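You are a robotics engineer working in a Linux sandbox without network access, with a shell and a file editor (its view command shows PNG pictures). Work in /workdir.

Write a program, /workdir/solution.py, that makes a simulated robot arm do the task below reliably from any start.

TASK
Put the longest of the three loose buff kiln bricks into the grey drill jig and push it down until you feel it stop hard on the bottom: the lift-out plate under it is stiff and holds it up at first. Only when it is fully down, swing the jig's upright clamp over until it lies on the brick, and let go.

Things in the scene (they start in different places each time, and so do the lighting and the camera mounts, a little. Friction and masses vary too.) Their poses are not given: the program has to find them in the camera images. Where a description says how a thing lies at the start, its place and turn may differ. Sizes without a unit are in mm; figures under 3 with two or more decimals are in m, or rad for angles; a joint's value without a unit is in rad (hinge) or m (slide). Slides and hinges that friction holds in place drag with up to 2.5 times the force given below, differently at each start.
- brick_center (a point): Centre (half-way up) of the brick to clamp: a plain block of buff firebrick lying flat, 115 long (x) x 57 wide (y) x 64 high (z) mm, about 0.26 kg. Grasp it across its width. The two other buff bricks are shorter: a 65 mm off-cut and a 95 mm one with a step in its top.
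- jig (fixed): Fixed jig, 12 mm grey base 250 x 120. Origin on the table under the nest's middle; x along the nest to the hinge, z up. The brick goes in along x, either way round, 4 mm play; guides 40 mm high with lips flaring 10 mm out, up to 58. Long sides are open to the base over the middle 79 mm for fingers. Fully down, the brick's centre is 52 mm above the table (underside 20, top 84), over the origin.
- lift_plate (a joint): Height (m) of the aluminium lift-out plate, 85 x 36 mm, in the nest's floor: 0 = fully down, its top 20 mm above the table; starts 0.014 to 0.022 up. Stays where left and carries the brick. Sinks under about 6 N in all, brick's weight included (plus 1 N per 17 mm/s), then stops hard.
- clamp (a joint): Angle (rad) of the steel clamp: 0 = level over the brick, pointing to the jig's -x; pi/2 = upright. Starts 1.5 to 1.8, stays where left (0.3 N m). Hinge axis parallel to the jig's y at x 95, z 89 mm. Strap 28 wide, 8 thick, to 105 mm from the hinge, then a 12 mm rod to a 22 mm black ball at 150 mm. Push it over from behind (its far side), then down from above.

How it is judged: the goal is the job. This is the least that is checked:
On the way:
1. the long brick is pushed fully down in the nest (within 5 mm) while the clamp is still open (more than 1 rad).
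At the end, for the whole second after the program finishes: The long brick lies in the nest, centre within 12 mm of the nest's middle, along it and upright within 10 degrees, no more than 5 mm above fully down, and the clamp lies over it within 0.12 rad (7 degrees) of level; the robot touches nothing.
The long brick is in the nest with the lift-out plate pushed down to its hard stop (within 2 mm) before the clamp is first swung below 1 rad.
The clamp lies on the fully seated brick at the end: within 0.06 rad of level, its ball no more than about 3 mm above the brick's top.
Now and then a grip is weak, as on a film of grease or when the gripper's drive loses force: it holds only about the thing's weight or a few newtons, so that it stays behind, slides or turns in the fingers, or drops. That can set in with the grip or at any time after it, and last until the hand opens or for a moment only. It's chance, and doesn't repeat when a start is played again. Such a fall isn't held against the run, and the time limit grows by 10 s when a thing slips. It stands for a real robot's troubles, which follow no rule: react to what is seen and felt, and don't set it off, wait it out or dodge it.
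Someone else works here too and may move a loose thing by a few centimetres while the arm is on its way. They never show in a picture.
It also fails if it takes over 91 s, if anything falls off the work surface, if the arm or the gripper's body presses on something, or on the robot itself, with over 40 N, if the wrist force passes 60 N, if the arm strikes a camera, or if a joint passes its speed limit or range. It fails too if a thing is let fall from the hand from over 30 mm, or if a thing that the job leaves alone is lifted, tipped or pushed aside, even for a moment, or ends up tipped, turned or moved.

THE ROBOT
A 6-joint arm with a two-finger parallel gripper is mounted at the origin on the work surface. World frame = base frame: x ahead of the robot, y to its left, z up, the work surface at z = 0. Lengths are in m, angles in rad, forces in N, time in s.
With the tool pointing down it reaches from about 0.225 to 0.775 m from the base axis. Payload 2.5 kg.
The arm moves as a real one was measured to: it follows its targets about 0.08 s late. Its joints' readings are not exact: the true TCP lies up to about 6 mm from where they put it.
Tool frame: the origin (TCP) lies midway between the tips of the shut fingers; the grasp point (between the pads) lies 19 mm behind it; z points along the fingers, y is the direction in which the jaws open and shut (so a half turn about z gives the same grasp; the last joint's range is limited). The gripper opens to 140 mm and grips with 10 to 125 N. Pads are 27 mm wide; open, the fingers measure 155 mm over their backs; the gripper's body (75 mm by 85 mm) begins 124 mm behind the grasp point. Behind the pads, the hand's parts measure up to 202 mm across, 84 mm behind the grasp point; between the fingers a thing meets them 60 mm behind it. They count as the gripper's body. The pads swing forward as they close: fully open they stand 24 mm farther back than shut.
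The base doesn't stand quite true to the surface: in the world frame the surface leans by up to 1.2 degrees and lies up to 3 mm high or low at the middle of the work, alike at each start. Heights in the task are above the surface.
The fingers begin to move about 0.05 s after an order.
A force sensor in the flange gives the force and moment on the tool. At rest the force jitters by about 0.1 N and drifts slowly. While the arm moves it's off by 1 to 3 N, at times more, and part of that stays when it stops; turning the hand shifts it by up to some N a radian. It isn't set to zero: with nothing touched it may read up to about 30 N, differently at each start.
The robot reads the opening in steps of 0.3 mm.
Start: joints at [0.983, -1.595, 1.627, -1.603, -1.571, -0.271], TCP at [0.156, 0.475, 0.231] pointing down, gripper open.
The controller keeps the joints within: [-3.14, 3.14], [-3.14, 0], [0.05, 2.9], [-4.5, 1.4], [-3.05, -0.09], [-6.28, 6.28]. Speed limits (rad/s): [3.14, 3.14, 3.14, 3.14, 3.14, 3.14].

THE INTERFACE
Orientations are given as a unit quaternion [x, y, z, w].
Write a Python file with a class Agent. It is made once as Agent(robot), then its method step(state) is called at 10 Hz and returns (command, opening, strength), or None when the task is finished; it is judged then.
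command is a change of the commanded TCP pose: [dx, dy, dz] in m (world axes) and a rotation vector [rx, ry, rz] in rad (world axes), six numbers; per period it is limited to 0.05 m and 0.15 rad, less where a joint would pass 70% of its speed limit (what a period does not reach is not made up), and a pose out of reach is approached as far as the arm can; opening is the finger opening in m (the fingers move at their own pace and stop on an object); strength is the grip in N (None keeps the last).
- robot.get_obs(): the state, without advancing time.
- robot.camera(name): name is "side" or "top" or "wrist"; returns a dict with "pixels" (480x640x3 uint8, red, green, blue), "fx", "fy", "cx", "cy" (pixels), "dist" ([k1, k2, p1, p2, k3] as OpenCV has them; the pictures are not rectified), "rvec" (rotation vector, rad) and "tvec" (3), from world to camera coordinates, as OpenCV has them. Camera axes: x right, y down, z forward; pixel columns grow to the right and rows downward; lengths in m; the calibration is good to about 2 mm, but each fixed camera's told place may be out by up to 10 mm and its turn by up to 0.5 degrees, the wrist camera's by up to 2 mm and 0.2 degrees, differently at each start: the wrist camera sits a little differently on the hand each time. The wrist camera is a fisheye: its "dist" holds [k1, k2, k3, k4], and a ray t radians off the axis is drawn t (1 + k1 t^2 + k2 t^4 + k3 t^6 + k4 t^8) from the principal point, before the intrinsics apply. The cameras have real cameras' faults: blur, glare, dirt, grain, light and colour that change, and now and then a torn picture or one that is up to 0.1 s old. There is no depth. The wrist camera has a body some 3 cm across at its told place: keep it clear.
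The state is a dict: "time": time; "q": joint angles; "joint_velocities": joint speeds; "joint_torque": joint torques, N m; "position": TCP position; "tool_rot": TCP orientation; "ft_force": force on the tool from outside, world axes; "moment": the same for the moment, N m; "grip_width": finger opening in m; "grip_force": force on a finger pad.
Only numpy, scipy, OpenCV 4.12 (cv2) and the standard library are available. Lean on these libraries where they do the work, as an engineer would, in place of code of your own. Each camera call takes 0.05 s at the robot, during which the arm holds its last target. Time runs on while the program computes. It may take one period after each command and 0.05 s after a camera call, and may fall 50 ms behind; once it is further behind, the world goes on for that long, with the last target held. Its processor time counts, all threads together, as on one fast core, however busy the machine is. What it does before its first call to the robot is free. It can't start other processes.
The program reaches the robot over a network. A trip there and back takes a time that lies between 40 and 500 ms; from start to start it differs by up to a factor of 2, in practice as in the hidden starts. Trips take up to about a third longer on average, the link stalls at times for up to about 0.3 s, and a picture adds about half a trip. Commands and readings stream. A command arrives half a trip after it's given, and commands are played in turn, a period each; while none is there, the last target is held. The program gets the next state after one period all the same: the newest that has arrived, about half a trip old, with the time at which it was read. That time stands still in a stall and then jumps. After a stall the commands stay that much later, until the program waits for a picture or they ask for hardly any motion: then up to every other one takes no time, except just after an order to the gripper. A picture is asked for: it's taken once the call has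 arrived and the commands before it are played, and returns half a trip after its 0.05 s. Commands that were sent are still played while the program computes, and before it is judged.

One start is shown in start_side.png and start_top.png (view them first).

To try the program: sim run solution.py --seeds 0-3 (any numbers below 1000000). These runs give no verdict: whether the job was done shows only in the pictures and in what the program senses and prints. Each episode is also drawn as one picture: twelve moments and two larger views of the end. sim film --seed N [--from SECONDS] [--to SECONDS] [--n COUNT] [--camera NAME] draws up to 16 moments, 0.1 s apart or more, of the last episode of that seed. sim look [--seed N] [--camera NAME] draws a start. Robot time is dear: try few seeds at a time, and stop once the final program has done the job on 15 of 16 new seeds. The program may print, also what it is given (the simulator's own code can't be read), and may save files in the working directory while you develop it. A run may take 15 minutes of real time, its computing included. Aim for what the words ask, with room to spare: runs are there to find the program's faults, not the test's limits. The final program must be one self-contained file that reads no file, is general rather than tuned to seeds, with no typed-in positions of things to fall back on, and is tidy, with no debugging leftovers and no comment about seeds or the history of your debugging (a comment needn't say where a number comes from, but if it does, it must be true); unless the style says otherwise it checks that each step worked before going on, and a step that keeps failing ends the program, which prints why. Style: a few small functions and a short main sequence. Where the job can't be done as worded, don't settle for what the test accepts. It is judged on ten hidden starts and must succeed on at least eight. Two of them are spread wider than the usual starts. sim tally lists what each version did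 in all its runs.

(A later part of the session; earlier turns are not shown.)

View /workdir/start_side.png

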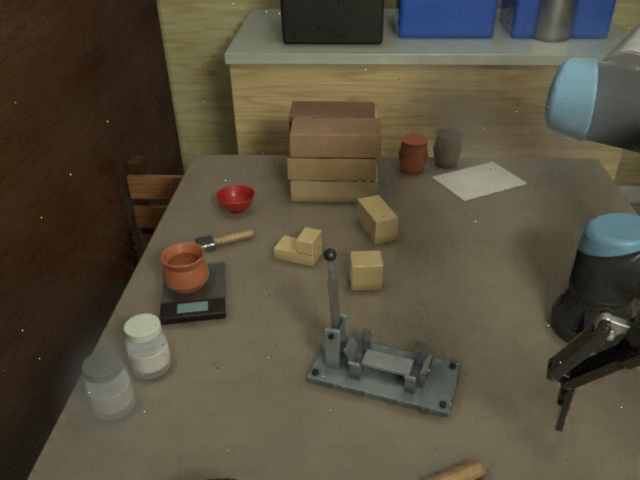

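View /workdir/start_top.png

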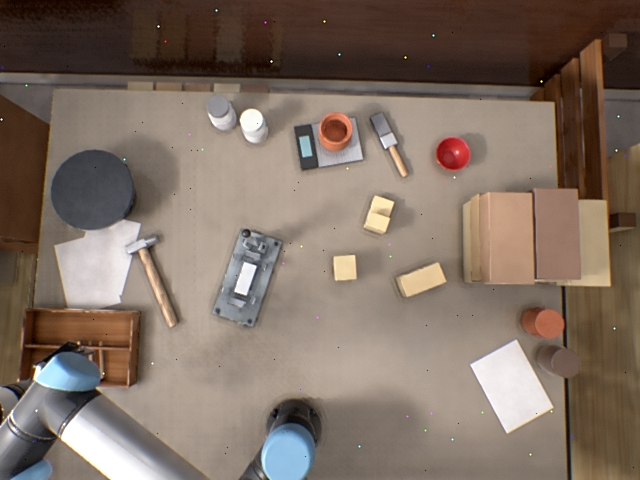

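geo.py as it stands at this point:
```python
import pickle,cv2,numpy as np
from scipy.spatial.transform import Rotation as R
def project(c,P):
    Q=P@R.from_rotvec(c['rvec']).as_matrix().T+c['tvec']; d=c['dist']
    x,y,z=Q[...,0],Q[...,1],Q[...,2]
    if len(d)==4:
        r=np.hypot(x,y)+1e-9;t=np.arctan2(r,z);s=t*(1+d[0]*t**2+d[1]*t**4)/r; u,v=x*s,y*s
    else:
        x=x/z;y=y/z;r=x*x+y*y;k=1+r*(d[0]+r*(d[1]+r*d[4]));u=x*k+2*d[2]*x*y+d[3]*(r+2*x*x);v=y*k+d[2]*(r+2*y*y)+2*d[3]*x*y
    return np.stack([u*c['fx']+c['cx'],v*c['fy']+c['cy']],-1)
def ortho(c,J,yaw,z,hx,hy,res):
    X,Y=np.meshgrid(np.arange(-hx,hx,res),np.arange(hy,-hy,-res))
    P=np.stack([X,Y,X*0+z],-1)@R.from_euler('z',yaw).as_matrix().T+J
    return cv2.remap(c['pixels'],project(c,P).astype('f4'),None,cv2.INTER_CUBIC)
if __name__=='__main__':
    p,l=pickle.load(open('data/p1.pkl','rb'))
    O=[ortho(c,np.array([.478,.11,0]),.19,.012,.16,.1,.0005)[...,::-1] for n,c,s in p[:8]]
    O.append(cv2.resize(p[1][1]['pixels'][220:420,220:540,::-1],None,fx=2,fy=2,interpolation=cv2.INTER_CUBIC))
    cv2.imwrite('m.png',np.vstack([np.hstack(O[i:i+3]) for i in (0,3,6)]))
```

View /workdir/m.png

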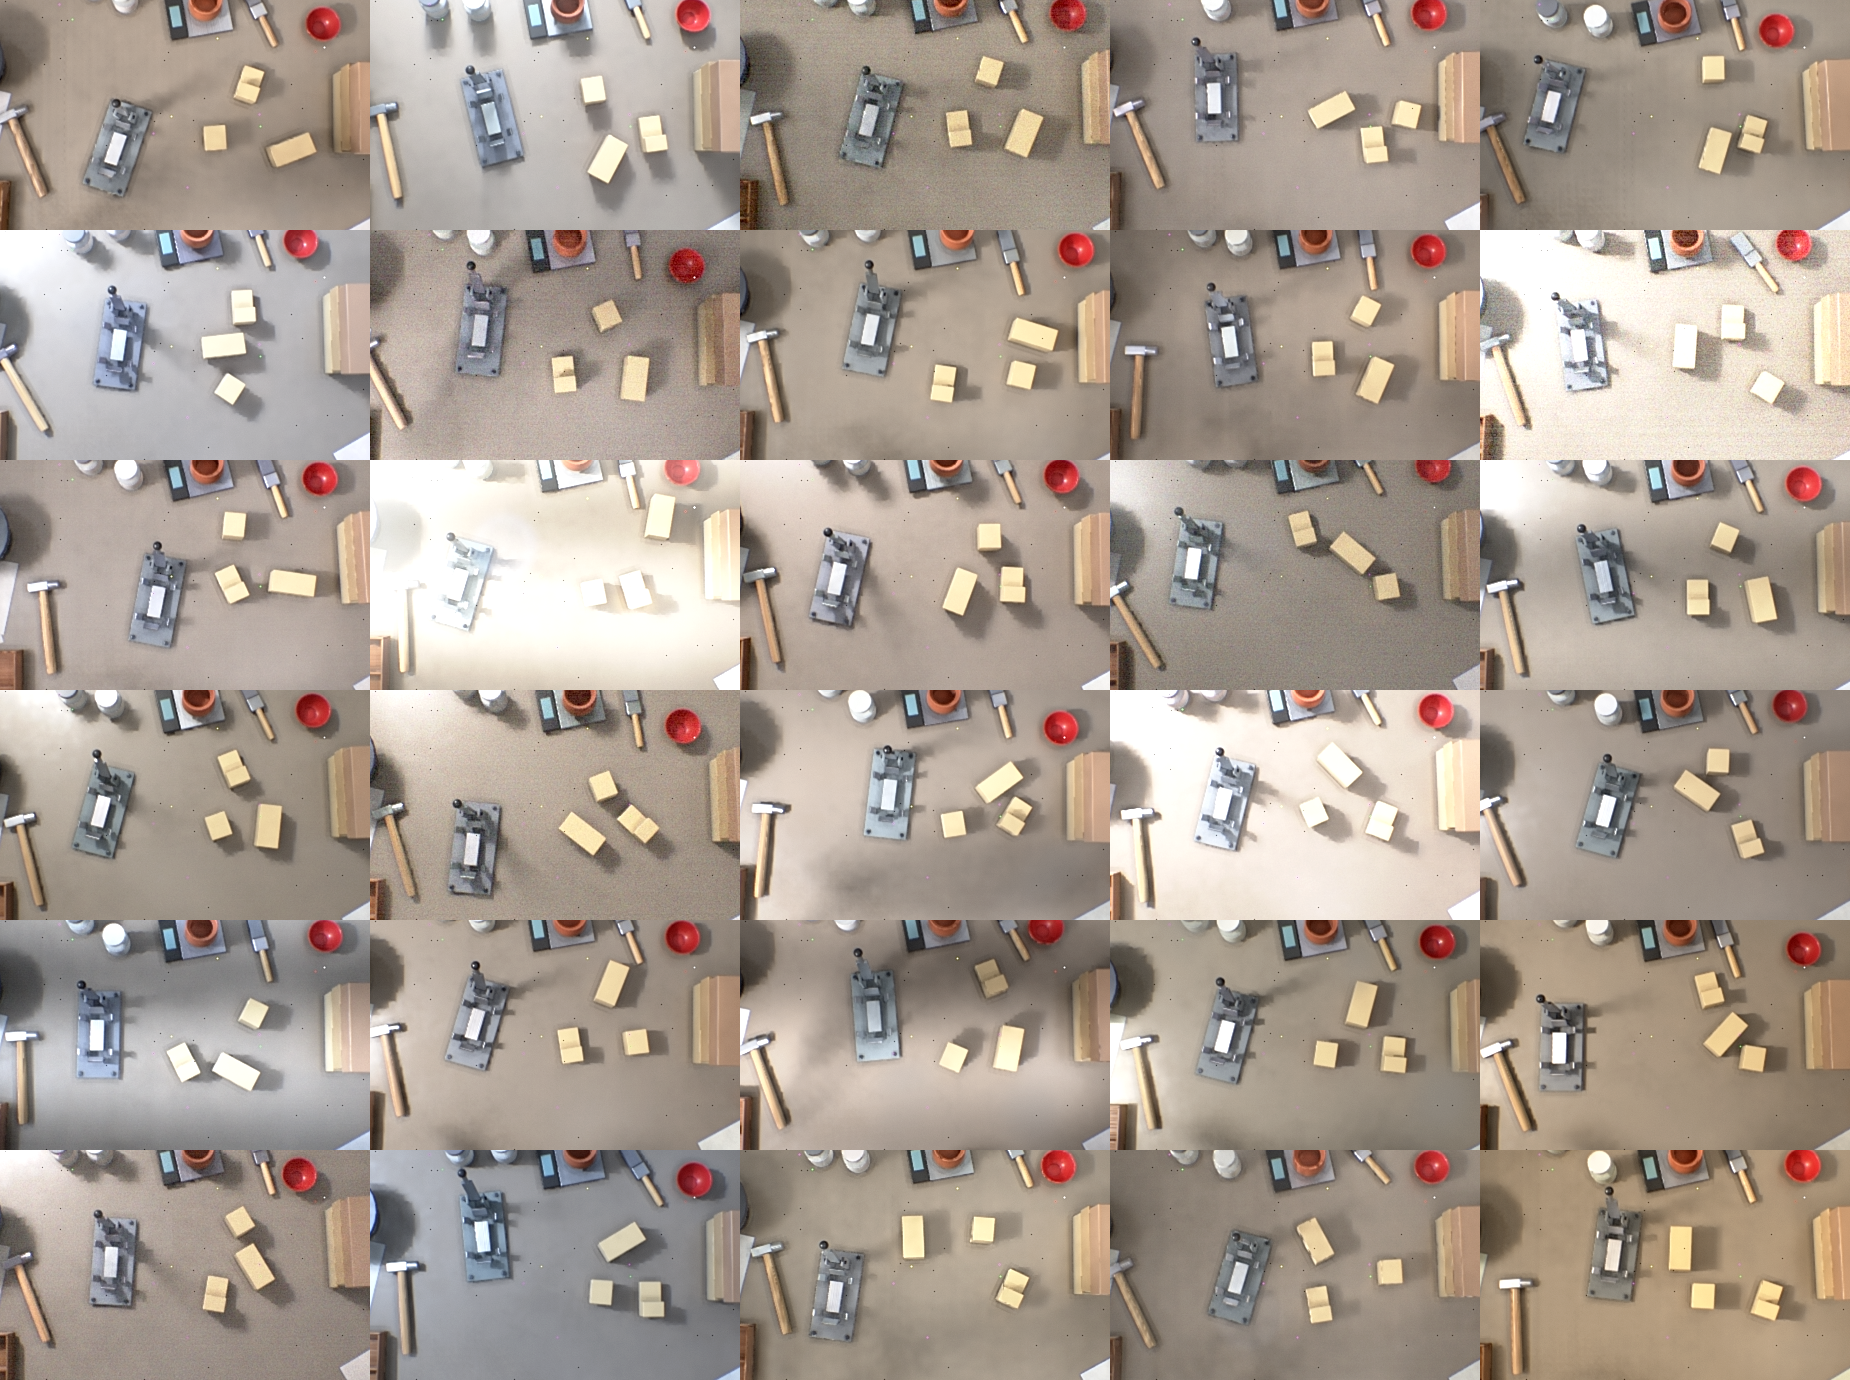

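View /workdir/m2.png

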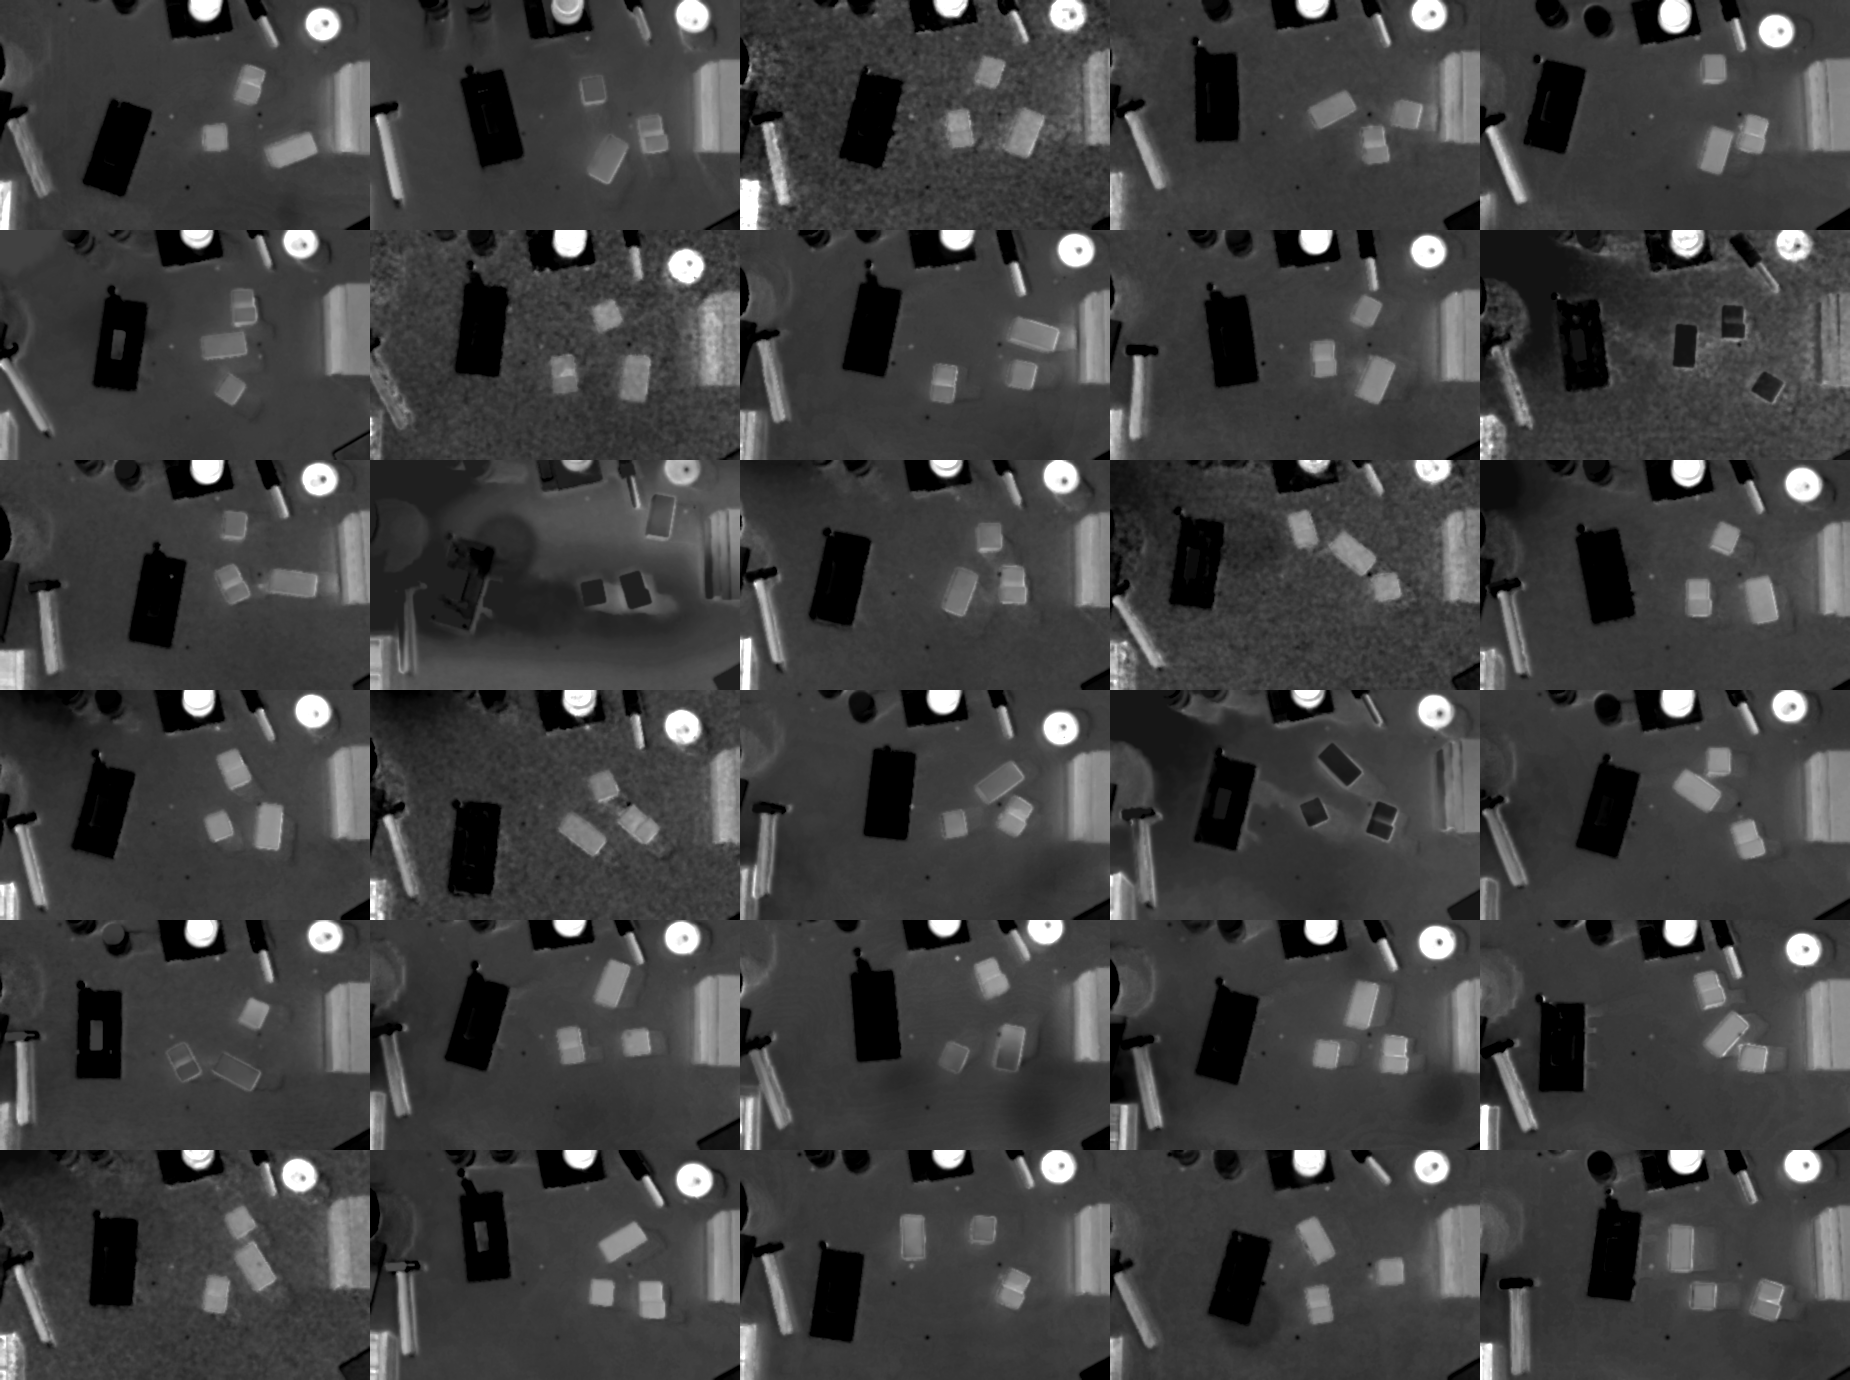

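```bash
cd /workdir; cat > vis.py <<'E'
import cv2
import numpy as np
from scipy.optimize import least_squares
from scipy.spatial.transform import Rotation

cv2.setNumThreads(1)

BRICK = (0.115, 0.057)          # top face
BRICK_HEIGHT = 0.064
BASE, BASE_TOP = (0.250, 0.120), 0.012
PLATE, PLATE_TOP = (0.085, 0.036), 0.038
HINGE = np.array([0.095, 0.0, 0.089])
BALL_ARM, BALL_RADIUS = 0.150, 0.011
WORK_CENTRE, WORK_RADIUS = np.array([0.45, 0.0]), 0.45


def place(pose, points):
    """World coordinates of points given in the level frame pose = (x, y, z, yaw)."""
    return Rotation.from_euler("z", pose[3]).apply(points) + pose[:3]


class View:
    """One picture with its calibration."""

    def __init__(self, shot):
        self.shot = shot
        self.rotation = Rotation.from_rotvec(shot["rvec"]).as_matrix()
        pixels = shot["pixels"]
        median = cv2.medianBlur(pixels, 3)
        speck = cv2.absdiff(pixels, median).max(axis=2, keepdims=True) > 60
        self.image = cv2.cvtColor(np.where(speck, median, pixels).astype(np.float32), cv2.COLOR_RGB2YCrCb)

    def project(self, points):
        c = self.shot
        rays = (points @ self.rotation.T + c["tvec"]).reshape(-1, 1, 3)
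        K = np.array([[c["fx"], 0, c["cx"]], [0, c["fy"], c["cy"]], [0, 0, 1]])
        lens = cv2.fisheye if len(c["dist"]) == 4 else cv2
        pixels, _ = lens.projectPoints(rays, np.zeros(3), np.zeros(3), K, np.asarray(c["dist"], float))
        return pixels.reshape(points.shape[:-1] + (2,))

    def sample(self, points):
        """Colours at a two-dimensional array of world points."""
        return self.read(self.project(points))

    def read(self, pixels):
        return cv2.remap(self.image, pixels.astype(np.float32), None, cv2.INTER_CUBIC, borderMode=cv2.BORDER_REPLICATE)

    def plan(self, centre, z, half, cell):
        """The level plane at height z as seen from above: columns along x, rows along y."""
        coarse = (2 * half + 1) // 5
        ticks = (np.arange(coarse) - (coarse - 1) / 2) * cell * (2 * half + 1) / coarse
        x, y = np.meshgrid(centre[0] + ticks, centre[1] + ticks)
        pixels = self.project(np.dstack([x, y, np.full_like(x, z)]))
        return self.read(cv2.resize(pixels, (2 * half + 1,) * 2))


def edge_field(plan):
    """Edge direction as (cos, sin) of twice its angle, scaled to about 1 on a clear edge."""
    plan = cv2.GaussianBlur(plan, (0, 0), 0.8)
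    gx, gy = cv2.Sobel(plan, -1, 1, 0), cv2.Sobel(plan, -1, 0, 1)
    xx, yy, xy = (cv2.transform(g, np.ones((1, 3))) for g in (gx * gx, gy * gy, gx * gy))
    energy = xx + yy
    scale = cv2.dilate(energy, np.ones((3, 3))) + 4 * np.median(energy[::4, ::4]) + 200
    return (xx - yy) / scale, 2 * xy / scale


def outline_score(field, size, yaw, turn, cell, plain):
    """How well a rectangle with this yaw fits at each cell of the turned plan (1 at best)."""
    across = cv2.warpAffine(field[0] * np.float32(np.cos(2 * yaw)) + field[1] * np.float32(np.sin(2 * yaw)),
                            turn, field[0].shape)
    a, b = (int(round(s / cell / 2)) for s in size)
    ends = cv2.dilate(cv2.blur(across, (1, 2 * b - 1)), np.ones((1, 2)))
    flanks = cv2.dilate(cv2.blur(-across, (2 * a - 1, 1)), np.ones((2, 1)))
    sides = [np.roll(ends, a, 1), np.roll(ends, -a - 1, 1), np.roll(flanks, b, 0), np.roll(flanks, -b - 1, 0)]
    score = sum(sides) / 8 + np.minimum(np.minimum(*sides[:2]), np.minimum(*sides[2:])) / 2
    if plain:
        score -= 0.5 * cv2.dilate(cv2.blur(across, (1, 2 * b - 1)), np.ones((1, 2 * a - 15)))
    return score


def search(view, rectangles, centre, radius, cell=0.0025, plain=False, count=4):
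    """Best places [(score, x, y, yaw)] of concentric level rectangles [(size, z)] near centre."""
    half = int(radius / cell)
    fields = [edge_field(view.plan(centre, z, half, cell)) for _, z in rectangles]
    found = []
    for yaw in np.radians(np.arange(-90, 90, 4)):
        turn = cv2.getRotationMatrix2D((half, half), np.degrees(yaw), 1)
        score = sum(outline_score(f, size, yaw, turn, cell, plain) for f, (size, _) in zip(fields, rectangles))
        for _ in range(count):
            _, best, _, at = cv2.minMaxLoc(score)
            xy = centre + (cv2.invertAffineTransform(turn) @ (*at, 1) - half) * cell
            found.append((best / len(rectangles), *xy, yaw))
            cv2.circle(score, at, int(0.04 / cell), -1, -1)
    kept = []
    for item in sorted(found, reverse=True):
        if all(np.hypot(item[1] - k[1], item[2] - k[2]) > 0.04 for k in kept):
            kept.append(item)
    return kept[:count]
E
cat > t1.py <<'E'
from vis import *
import pickle,time
p,l=pickle.load(open('data/p1.pkl','rb')); c=dict(p[0][1]); O=[]
for i in range(30):
    im=cv2.imread(f'looks/top_{i}.png'); c['pixels']=im[...,::-1].copy(); v=View(c); t=time.process_time()
    J=search(v,[(BASE,BASE_TOP),(PLATE,PLATE_TOP)],WORK_CENTRE,WORK_RADIUS,count=2)
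    B=search(v,[(BRICK,BRICK_HEIGHT)],WORK_CENTRE,WORK_RADIUS,plain=True)
    print(i,round(time.process_time()-t,2),np.round(J[0],2),round(J[1][0],2),np.round(B[0],2),np.round(B[1],2))
    for r,s,z,col in((J[0],BASE,.012,(0,0,255)),(B[0],BRICK,.064,(0,255,0)),(B[1],BRICK,.064,(255,0,0))):
        P=place(np.array([r[1],r[2],z,r[3]]),np.array([[1,1,0],[1,-1,0],[-1,-1,0],[-1,1,0]])*[s[0]/2,s[1]/2,0])
        cv2.polylines(im,[v.project(P).round().astype('i4')],True,col)
    O.append(im[130:360,130:500])
cv2.imwrite('m.png',np.vstack([np.hstack(O[i:i+5]) for i in range(0,30,5)]))
E
python3 t1.py
```

View /workdir/m.png

```text
0 0.21 [ 0.57  0.4   0.13 -0.31] 0.31 [ 0.69  0.4  -0.35 -1.22] [ 0.47  0.72 -0.12 -1.36]
1 0.21 [0.5  0.48 0.11 0.24] 0.3 [ 0.7   0.37 -0.2  -0.45] [ 0.4   0.76 -0.    0.24]
2 0.2 [ 0.49  0.47  0.09 -0.24] 0.27 [ 0.49  0.44 -0.32 -0.45] [ 0.32  0.47  0.08 -0.24]
3 0.19 [0.47 0.53 0.16 0.03] 0.29 [ 0.73  0.5  -0.16 -1.08] [ 0.38  0.62  0.44 -0.03]
4 0.2 [ 0.51  0.51  0.25 -0.24] 0.26 [ 0.65  0.4  -0.19 -0.24] [0.4  0.42 0.26 1.43]
5 0.19 [ 0.52  0.49  0.12 -0.1 ] 0.29 [ 0.79  0.49 -0.16 -1.43] [ 0.3   0.75 -0.09 -1.36]
6 0.2 [ 0.45  0.53  0.15 -0.1 ] 0.23 [ 0.54  0.4  -0.27 -0.17] [ 0.38  0.52  0.13 -0.1 ]
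7 0.2 [ 0.56  0.53  0.09 -0.17] 0.27 [ 0.73  0.52 -0.35  1.29] [0.45 0.44 0.1  1.29]
8 0.2 [0.53 0.5  0.12 0.17] 0.31 [ 0.59  0.4  -0.27 -0.45] [ 0.36  0.61  0.43 -0.1 ]
9 0.2 [0.35 0.49 0.17 0.17] 0.29 [ 0.65  0.49 -0.11 -0.03] [ 0.29  0.11  0.45 -1.57]
10 0.2 [ 0.5   0.42  0.02 -0.17] 0.3 [ 0.58  0.47 -0.35  1.43] [ 0.32  0.74 -0.12 -1.29]
11 0.21 [ 0.31  0.8  -0.03  0.24] 0.22 [ 0.45  0.65 -0.34 -0.24] [ 0.37  0.17  0.34 -0.31]
12 0.21 [ 0.59  0.48  0.18 -0.17] 0.3 [ 0.71  0.45 -0.15 -0.38] [ 0.35  0.78 -0.02  0.24]
13 0.22 [ 0.52  0.52  0.22 -0.1 ] 0.26 [ 0.73  0.55 -0.21  0.87] [ 0.31  0.78 -0.06  0.38]
14 0.21 [0.55 0.48 0.11 0.24] 0.3 [ 0.66  0.43 -0.32  0.17] [ 0.33  0.26  0.45 -1.57]
15 0.2 [ 0.47  0.47  0.17 -0.24] 0.32 [ 0.74  0.44 -0.28 -0.1 ] [ 0.38  0.09  0.45 -1.57]
16 0.2 [ 0.51  0.37  0.16 -0.03] 0.32 [ 0.78  0.41 -0.13  0.94] [ 0.31  0.75 -0.03  0.24]
17 0.2 [ 0.46  0.52  0.04 -0.1 ] 0.29 [ 0.73  0.55 -0.26 -0.94] [ 0.35  0.51  0.02 -0.1 ]
18 0.19 [ 0.45  0.49  0.14 -0.17] 0.25 [ 0.56  0.6  -0.18  0.8 ] [ 0.36  0.13  0.45 -1.57]
19 0.2 [ 0.52  0.47  0.1  -0.24] 0.29 [ 0.66  0.53 -0.14  1.01] [ 0.32  0.8  -0.33 -0.38]
20 0.2 [ 0.46  0.49  0.18 -0.03] 0.26 [ 0.74  0.39 -0.19  1.08] [ 0.36  0.4   0.16 -1.57]
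21 0.19 [ 0.39  0.52  0.16 -0.24] 0.25 [ 0.79  0.63 -0.21 -0.38] [0.4  0.43 0.17 1.36]
22 0.2 [0.48 0.54 0.08 0.1 ] 0.27 [ 0.63  0.46 -0.28 -0.17] [0.44 0.54 0.07 0.1 ]
23 0.2 [ 0.52  0.48  0.13 -0.24] 0.28 [ 0.74  0.57 -0.24 -0.24] [ 0.45  0.57 -0.3  -0.1 ]
24 0.21 [0.57 0.45 0.23 0.03] 0.26 [ 0.79  0.49 -0.22 -0.73] [ 0.41  0.36  0.2  -1.57]
25 0.21 [ 0.51  0.49  0.14 -0.03] 0.3 [ 0.69  0.49 -0.24  0.52] [ 0.34  0.15  0.45 -1.57]
26 0.2 [0.44 0.56 0.14 0.1 ] 0.29 [ 0.78  0.56 -0.23 -1.01] [ 0.44  0.22  0.45 -1.57]
27 0.21 [ 0.44  0.4   0.18 -0.1 ] 0.27 [ 0.67  0.56 -0.03  0.03] [ 0.42  0.57 -0.1   0.1 ]
28 0.22 [ 0.5   0.45  0.09 -0.24] 0.29 [ 0.49  0.55 -0.12  0.45] [ 0.34  0.78 -0.15  0.1 ]
29 0.22 [ 0.52  0.51  0.08 -0.1 ] 0.29 [ 0.85  0.53 -0.1  -0.03] [ 0.48  0.53 -0.16  0.1 ]
```

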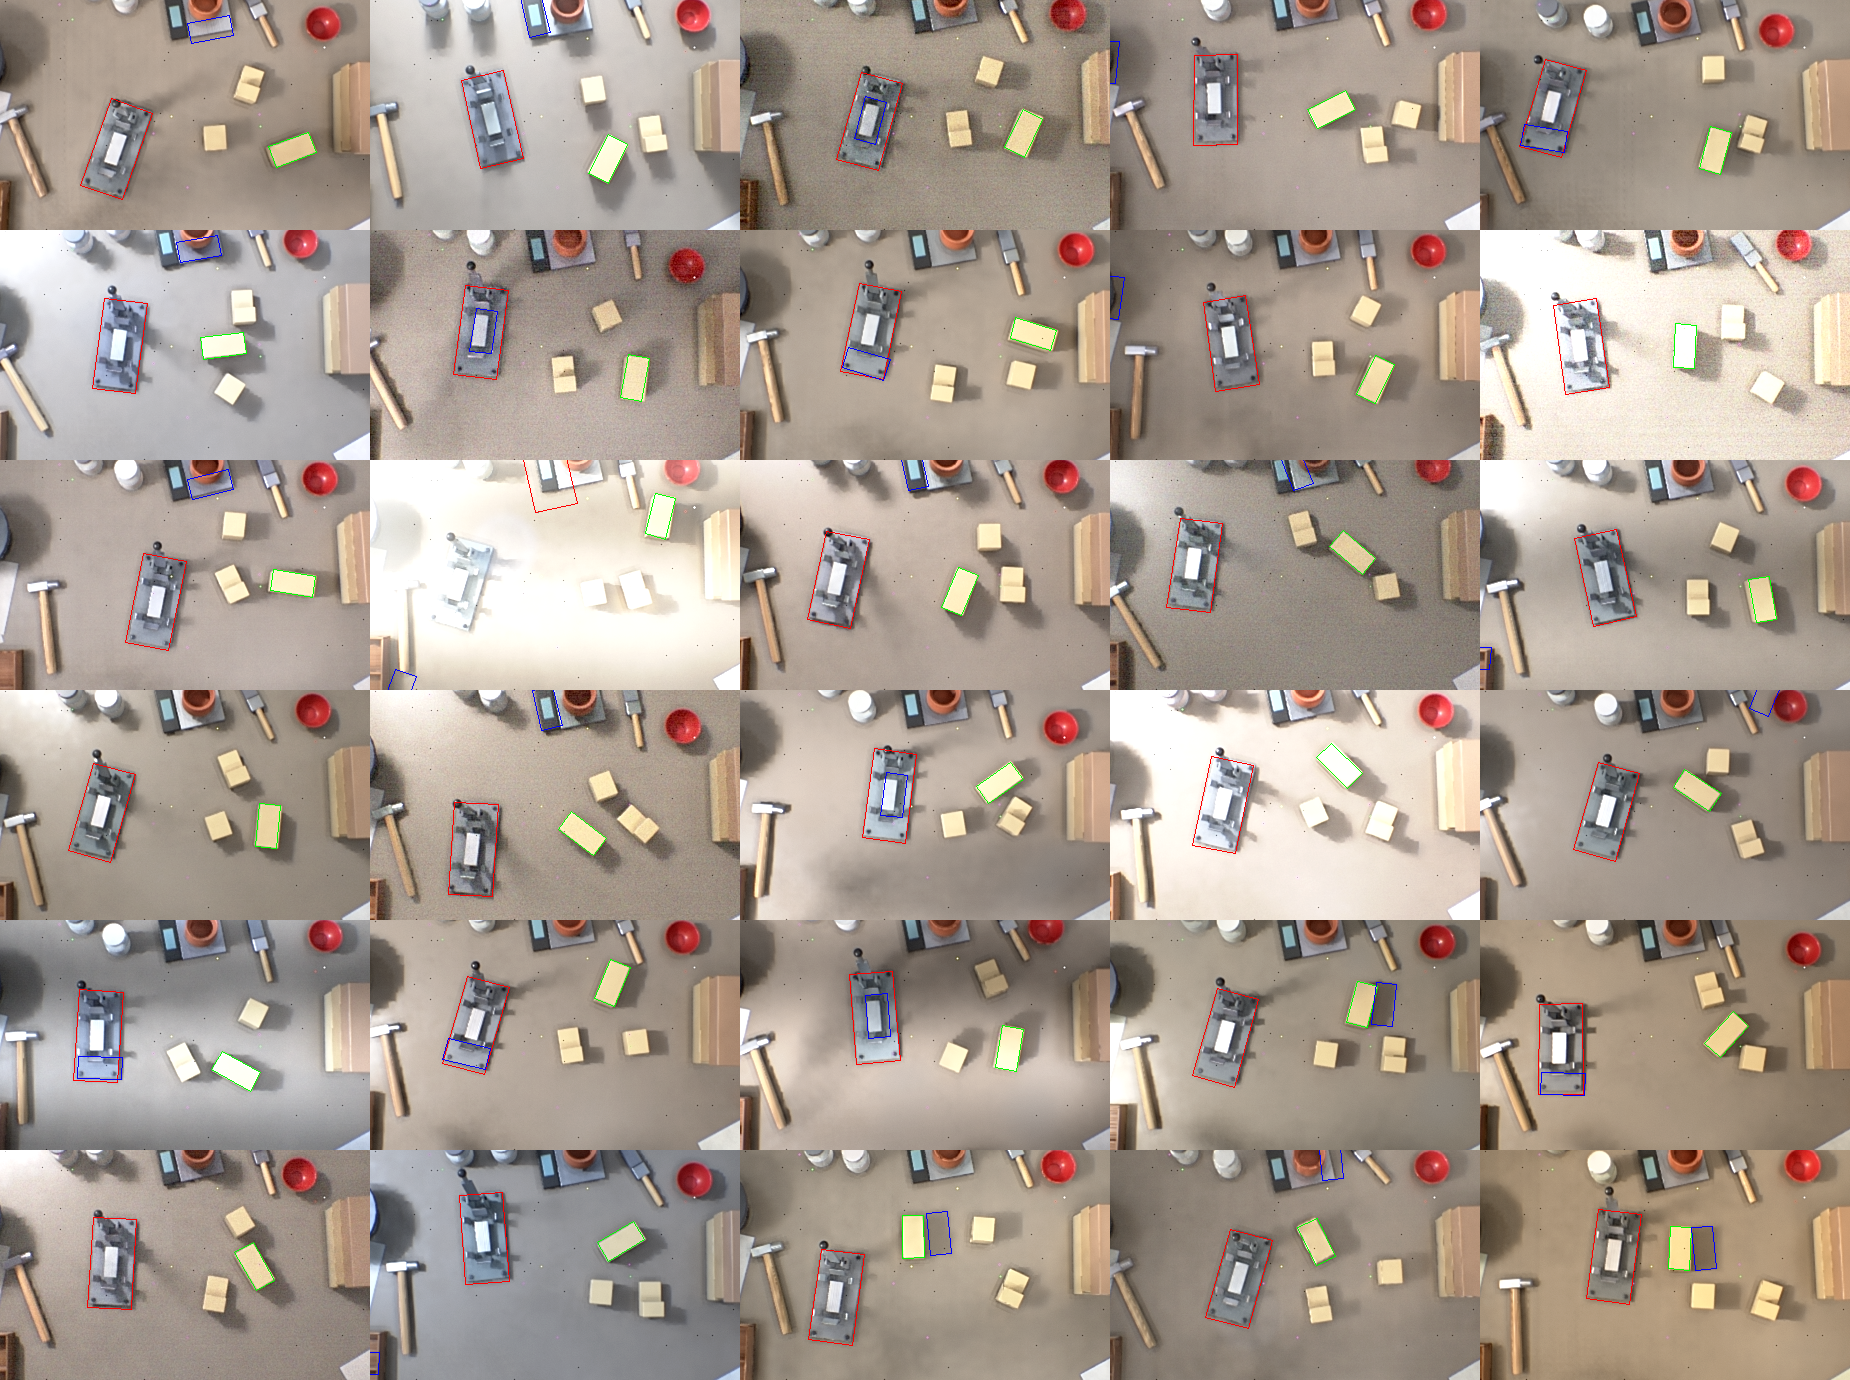

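```bash
cd /workdir; for s in 2 3 4 5 6 7 9 10 11 13 18 21 22 24 25 27; do f=$(sim look --seed $s --camera side | awk '{print $2}'); cp $f looks/side_$s.png; done
cat > t2.py <<'E'
from vis import *
import pickle,time
p,l=pickle.load(open('data/p1.pkl','rb')); c=dict(p[1][1]); O=[]
for i in map(int,'2 3 4 5 6 7 9 10 11 13 18 21 22 24 25 27'.split()):
    im=cv2.imread(f'looks/side_{i}.png'); c['pixels']=im[...,::-1].copy(); v=View(c); t=time.process_time()
    J=search(v,[(BASE,BASE_TOP),(PLATE,PLATE_TOP)],WORK_CENTRE,WORK_RADIUS,count=2)
    B=search(v,[(BRICK,BRICK_HEIGHT)],WORK_CENTRE,WORK_RADIUS,plain=True)
    print(i,round(time.process_time()-t,2),np.round(J[0],2),round(J[1][0],2),np.round(B[0],2),np.round(B[1],2))
    for r,s,z,col in((J[0],BASE,.012,(0,0,255)),(B[0],BRICK,.064,(0,255,0)),(B[1],BRICK,.064,(255,0,0))):
        P=place(np.array([r[1],r[2],z,r[3]]),np.array([[1,1,0],[1,-1,0],[-1,-1,0],[-1,1,0]])*[s[0]/2,s[1]/2,0])
        cv2.polylines(im,[v.project(P).round().astype('i4')],True,col)
    O.append(im[130:450,130:560])
cv2.imwrite('m.png',np.vstack([np.hstack(O[i:i+4]) for i in range(0,16,4)]))
E
python3 t2.py
```

View /workdir/m.png

```text
2 0.22 [ 0.45  0.46  0.13 -0.31] 0.27 [ 0.67  0.41 -0.28 -0.45] [0.33 0.75 0.04 0.17]
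3 0.22 [0.45 0.51 0.13 0.03] 0.25 [ 0.46  0.48 -0.21 -1.08] [ 0.34  0.38 -0.23 -0.03]
4 0.21 [ 0.46  0.52  0.23 -0.31] 0.25 [ 0.46  0.37 -0.23 -0.38] [0.29 0.43 0.3  1.29]
5 0.21 [ 0.55  0.49  0.12 -0.1 ] 0.27 [ 0.67  0.49 -0.18 -1.5 ] [ 0.44  0.73 -0.05 -1.5 ]
6 0.21 [ 0.41  0.53  0.1  -0.1 ] 0.25 [ 0.65  0.39 -0.34 -0.17] [ 0.35  0.71 -0.25  0.38]
7 0.21 [ 0.36  0.53  0.09 -0.17] 0.3 [0.44 0.75 0.06 0.24] [0.39 0.44 0.16 1.36]
9 0.2 [0.51 0.49 0.17 0.1 ] 0.3 [ 0.69  0.47 -0.13 -0.1 ] [ 0.58  0.52  0.45 -1.57]
10 0.22 [ 0.28  0.4   0.05 -0.31] 0.25 [ 0.58  0.42 -0.32  1.36] [ 0.31  0.7  -0.07 -1.57]
11 0.2 [ 0.44  0.42  0.25 -0.31] 0.3 [ 0.56  0.6  -0.31 -0.17] [0.44 0.73 0.07 0.17]
13 0.21 [ 0.54  0.5   0.21 -0.17] 0.29 [ 0.63  0.52 -0.25  0.87] [0.36 0.75 0.02 0.17]
18 0.21 [ 0.49  0.46  0.16 -0.31] 0.28 [0.51 0.73 0.06 0.17] [ 0.44  0.69 -0.42 -1.43]
21 0.21 [ 0.33  0.48  0.15 -0.31] 0.27 [ 0.61  0.58 -0.23 -0.38] [0.3  0.73 0.04 0.17]
22 0.21 [0.43 0.52 0.1  0.03] 0.24 [ 0.67  0.41 -0.25 -0.24] [0.42 0.75 0.05 0.17]
24 0.21 [ 0.45  0.47  0.21 -0.03] 0.27 [ 0.63  0.49 -0.28 -0.8 ] [ 0.34  0.61 -0.13  0.17]
25 0.21 [ 0.58  0.46  0.14 -0.1 ] 0.31 [ 0.54  0.43 -0.27  0.52] [0.42 0.73 0.04 0.17]
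27 0.21 [ 0.42  0.38  0.2  -0.17] 0.19 [ 0.45  0.38  0.21 -0.17] [ 0.44  0.53  0.44 -1.57]
```

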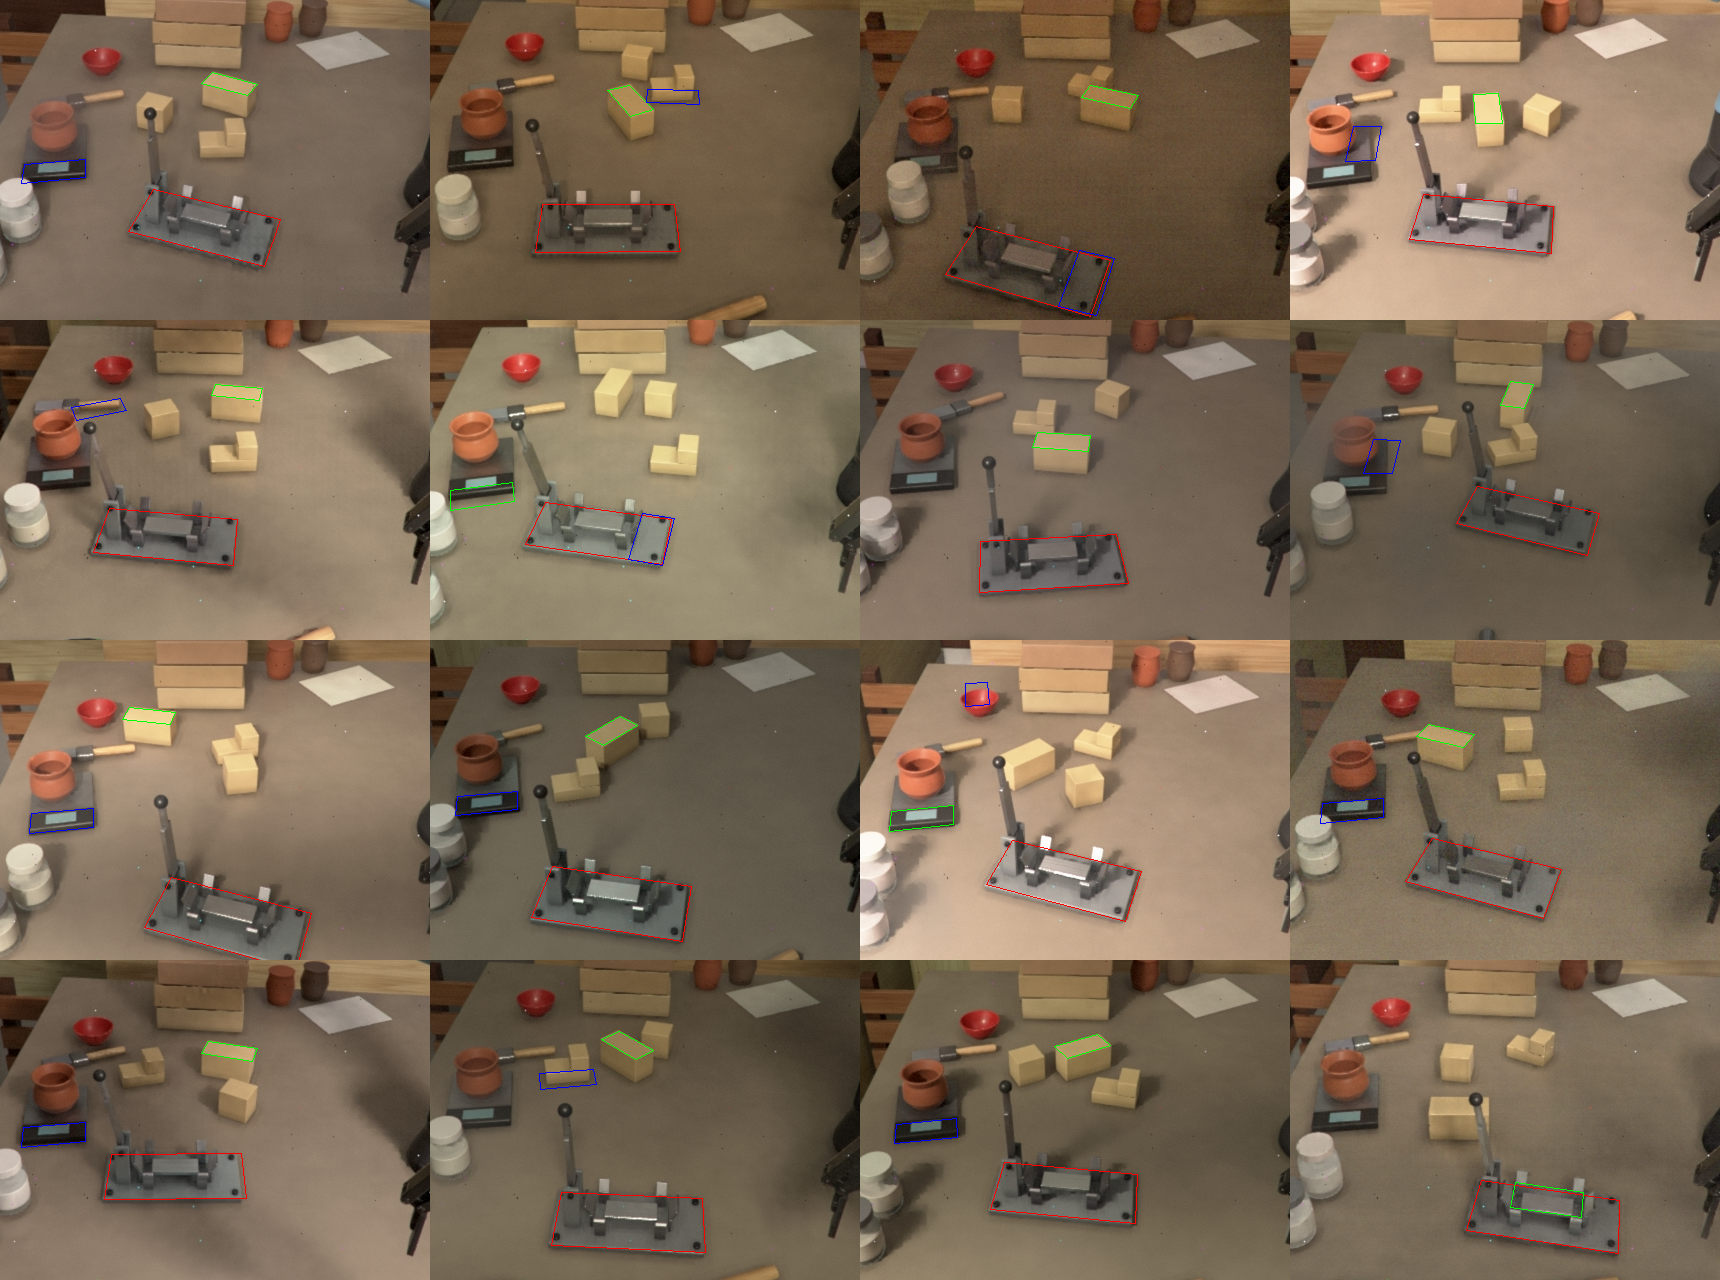

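```bash
cd /workdir; cat >> vis.py <<'E'


def outline(size, z=0.0, spacing=0.005):
    """Points round a rectangle, their outward normals and the number of the side each is on."""
    points, normals, sides = [], [], []
    for side, normal in enumerate(np.array([[1.0, 0, 0], [-1, 0, 0], [0, 1, 0], [0, -1, 0]])):
        depth, length = size if side < 2 else size[::-1]
        for along in np.linspace(-1, 1, int(length / spacing)) * (length / 2 - 0.005):
            points.append(normal * depth / 2 + np.cross(normal, (0, 0, along)) + (0, 0, z))
            normals.append(normal)
            sides.append(side)
    return np.array(points), np.array(normals), np.array(sides)


def find_edges(view, points, normals, reach):
    """The clearest edge within reach pixels of each model point: its pixel, direction and strength."""
    at = view.project(points)
    along = view.project(points + 0.001 * np.cross(normals, (0, 0, 1))) - at
    along /= np.linalg.norm(along, axis=1, keepdims=True)
    out = along[:, ::-1] * (1, -1)
    steps = np.arange(-reach - 0.5, reach + 0.6, 0.25)
    line = at[:, None] + steps[:, None] * out[:, None]
    colour = sum(view.read(line + shift * along[:, None]) for shift in (-1, 0, 1)) * (1 / 3, 1, 1)
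    slope = np.linalg.norm(colour[:, 4:] - colour[:, :-4], axis=2)
    steps = steps[2:-2]
    peak = (slope >= np.roll(slope, 1, 1)) & (slope >= np.roll(slope, -1, 1))
    peak[:, [0, -1]] = False
    rating = peak * slope * np.exp(-0.5 * (steps / reach) ** 2)
    rows, best = np.arange(len(at)), rating.argmax(axis=1)
    return at + steps[best, None] * out, out, rating[rows, best]


def fit(views, model, guess, spread):
    """Fit model(parameters) -> (points, normals, sides) to the edges in the views.

    Returns the parameters and, for each side, the share of its points that lie on an edge in the last view.
    """
    guess = x = np.array(guess, float)
    for reach in (4, 2.5, 1.5):
        points, normals, sides = model(x)
        edges = [find_edges(view, points, normals, reach) for view in views]

        def misses(x):
            points = model(x)[0]
            return [((view.project(points) - at) * out).sum(axis=1) * np.minimum(strength / 15, 1)
                    for view, (at, out, strength) in zip(views, edges)]

        x = least_squares(lambda x: np.concatenate(misses(x) + [0.3 * (x - guess) / spread]), x,
                          x_scale=spread, loss="cauchy", f_scale=reach / 4, max_nfev=10).x
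    good = (np.abs(misses(x)[-1]) < 0.8) & (edges[-1][2] > 4)
    return x, np.array([good[sides == side].mean() for side in np.unique(sides)])


def jig_model(x):
    """Outlines of base and lift plate; x = (jig pose, height of the plate's top, edge bloom)."""
    base, plate = outline(BASE, BASE_TOP), outline(PLATE, x[4], 0.0025)
    points, normals, sides = (np.concatenate(pair) for pair in zip(base, plate))
    sides[len(base[2]):] += 4
    return place(x, points), place((0, 0, 0, x[3]), normals), sides


def brick_model(x):
    """Outline of the brick's top; x = (pose of its middle, length, width)."""
    points, normals, sides = outline(BRICK)
    return place(x, points * (x[4] / BRICK[0], x[5] / BRICK[1], 1)), place((0, 0, 0, x[3]), normals), sides
E
cat > t3.py <<'E'
from vis import *
import pickle,time
np.set_printoptions(precision=4,suppress=True,linewidth=200)
p,l=pickle.load(open('data/p1.pkl','rb')); V=[View(c) for n,c,s in p]
for i in range(8):
    t=time.process_time()
    s,x,y,a=search(V[i],[(BASE,BASE_TOP),(PLATE,PLATE_TOP)],np.array([.478,.11]),.2,count=1)[0]
    print(i,round(s,2),*fit([V[i]],jig_model,[x,y,0,a,.038],np.array([.01,.01,.005,.05,.004])),time.process_time()-t)
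print(*fit(V[6:8],jig_model,[x,y,0,a,.038],np.array([.01,.01,.005,.05,.004])))
print(*fit(V[2:8],jig_model,[x,y,0,a,.038],np.array([.01,.01,.005,.05,.004])))
for i in (0,8,9,10):
    r=search(V[i],[(BRICK,.064)],np.array([.375,-.2]),.2,count=2,plain=True);s,x,y,a=r[0]
    print(i,round(s,2),r[1][0],*fit([V[i]],brick_model,[x,y,.066,a,*BRICK],np.array([.01,.01,.0001,.05,.01,.01])))
a=cv2.resize(p[0][1]['pixels'][160:310,430:630,::-1],None,fx=4,fy=4,interpolation=cv2.INTER_CUBIC)
b=cv2.resize(p[1][1]['pixels'][70:220,230:430,::-1],None,fx=4,fy=4,interpolation=cv2.INTER_CUBIC)
for im,v,o in((a,V[0],(430,160)),(b,V[1],(230,70))):
  for z,col in zip((0,.1,.2),((0,0,255),(0,255,0),(255,0,0))):
    P=(v.project(np.array([[.42,-.45,z],[.62,-.45,z]]))-o)*4
    cv2.polylines(im,[P.astype('i4')],False,col)
cv2.imwrite('m.png',np.hstack([a,b]))
E
python3 t3.py
```

View /workdir/m.png

```text
0 0.49 [ 0.4833  0.1176 -0.0354  0.2706  0.0369] [0.5417 1.     0.9    0.98   1.     0.     1.     1.    ] 0.66824148
1 0.32 [ 0.4883  0.1043 -0.0035  0.2739  0.0359] [1.     1.     1.     0.88   0.7857 0.0714 0.9118 0.7941] 0.6227374400000001
2 0.43 [ 0.4953  0.1071 -0.0051  0.2861  0.0292] [0.6667 1.     0.96   0.96   1.     1.     1.     1.    ] 0.6298515899999999
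3 0.45 [ 0.4946  0.1065 -0.0044  0.286   0.0285] [0.8333 1.     0.98   0.86   0.8571 0.9286 1.     1.    ] 0.6348271099999998
4 0.42 [ 0.4916  0.1046 -0.0041  0.2874  0.0266] [0.6667 0.9583 0.78   1.     1.     1.     1.     1.    ] 0.7461635299999996
5 0.39 [0.4882 0.1038 0.0006 0.2885 0.0285] [0.9167 1.     0.88   1.     1.     0.2143 1.     1.    ] 0.6067496390000002
6 0.52 [ 0.491   0.1028 -0.0075  0.2881  0.0405] [0.7083 0.9583 0.94   0.82   1.     1.     1.     1.    ] 0.58494446
7 0.42 [ 0.4955  0.1036 -0.0058  0.2839  0.0282] [0.7917 0.9583 0.86   0.86   1.     1.     1.     1.    ] 0.5875761100000005
[ 0.4955  0.1037 -0.0071  0.2862  0.0312] [0.875 1.    0.86  0.8   1.    1.    1.    1.   ]
[ 0.4918  0.105  -0.0004  0.2874  0.0278] [0.8333 0.9583 0.74   0.88   1.     0.7143 0.0882 0.0294]
0 0.71 0.2856716811656952 [ 0.3753 -0.1993  0.066  -0.4861  0.1151  0.0623] [1. 1. 1. 1.]
8 0.73 0.2927733361721039 [ 0.3839 -0.2179  0.066  -0.4634  0.1149  0.0566] [1. 1. 1. 1.]
9 0.64 0.2766081690788269 [ 0.3831 -0.2181  0.066  -0.465   0.114   0.0564] [1. 1. 1. 1.]
10 0.58 0.2754530906677246 [ 0.3835 -0.2177  0.066  -0.4624  0.1144  0.056 ] [1. 1. 1. 1.]
```

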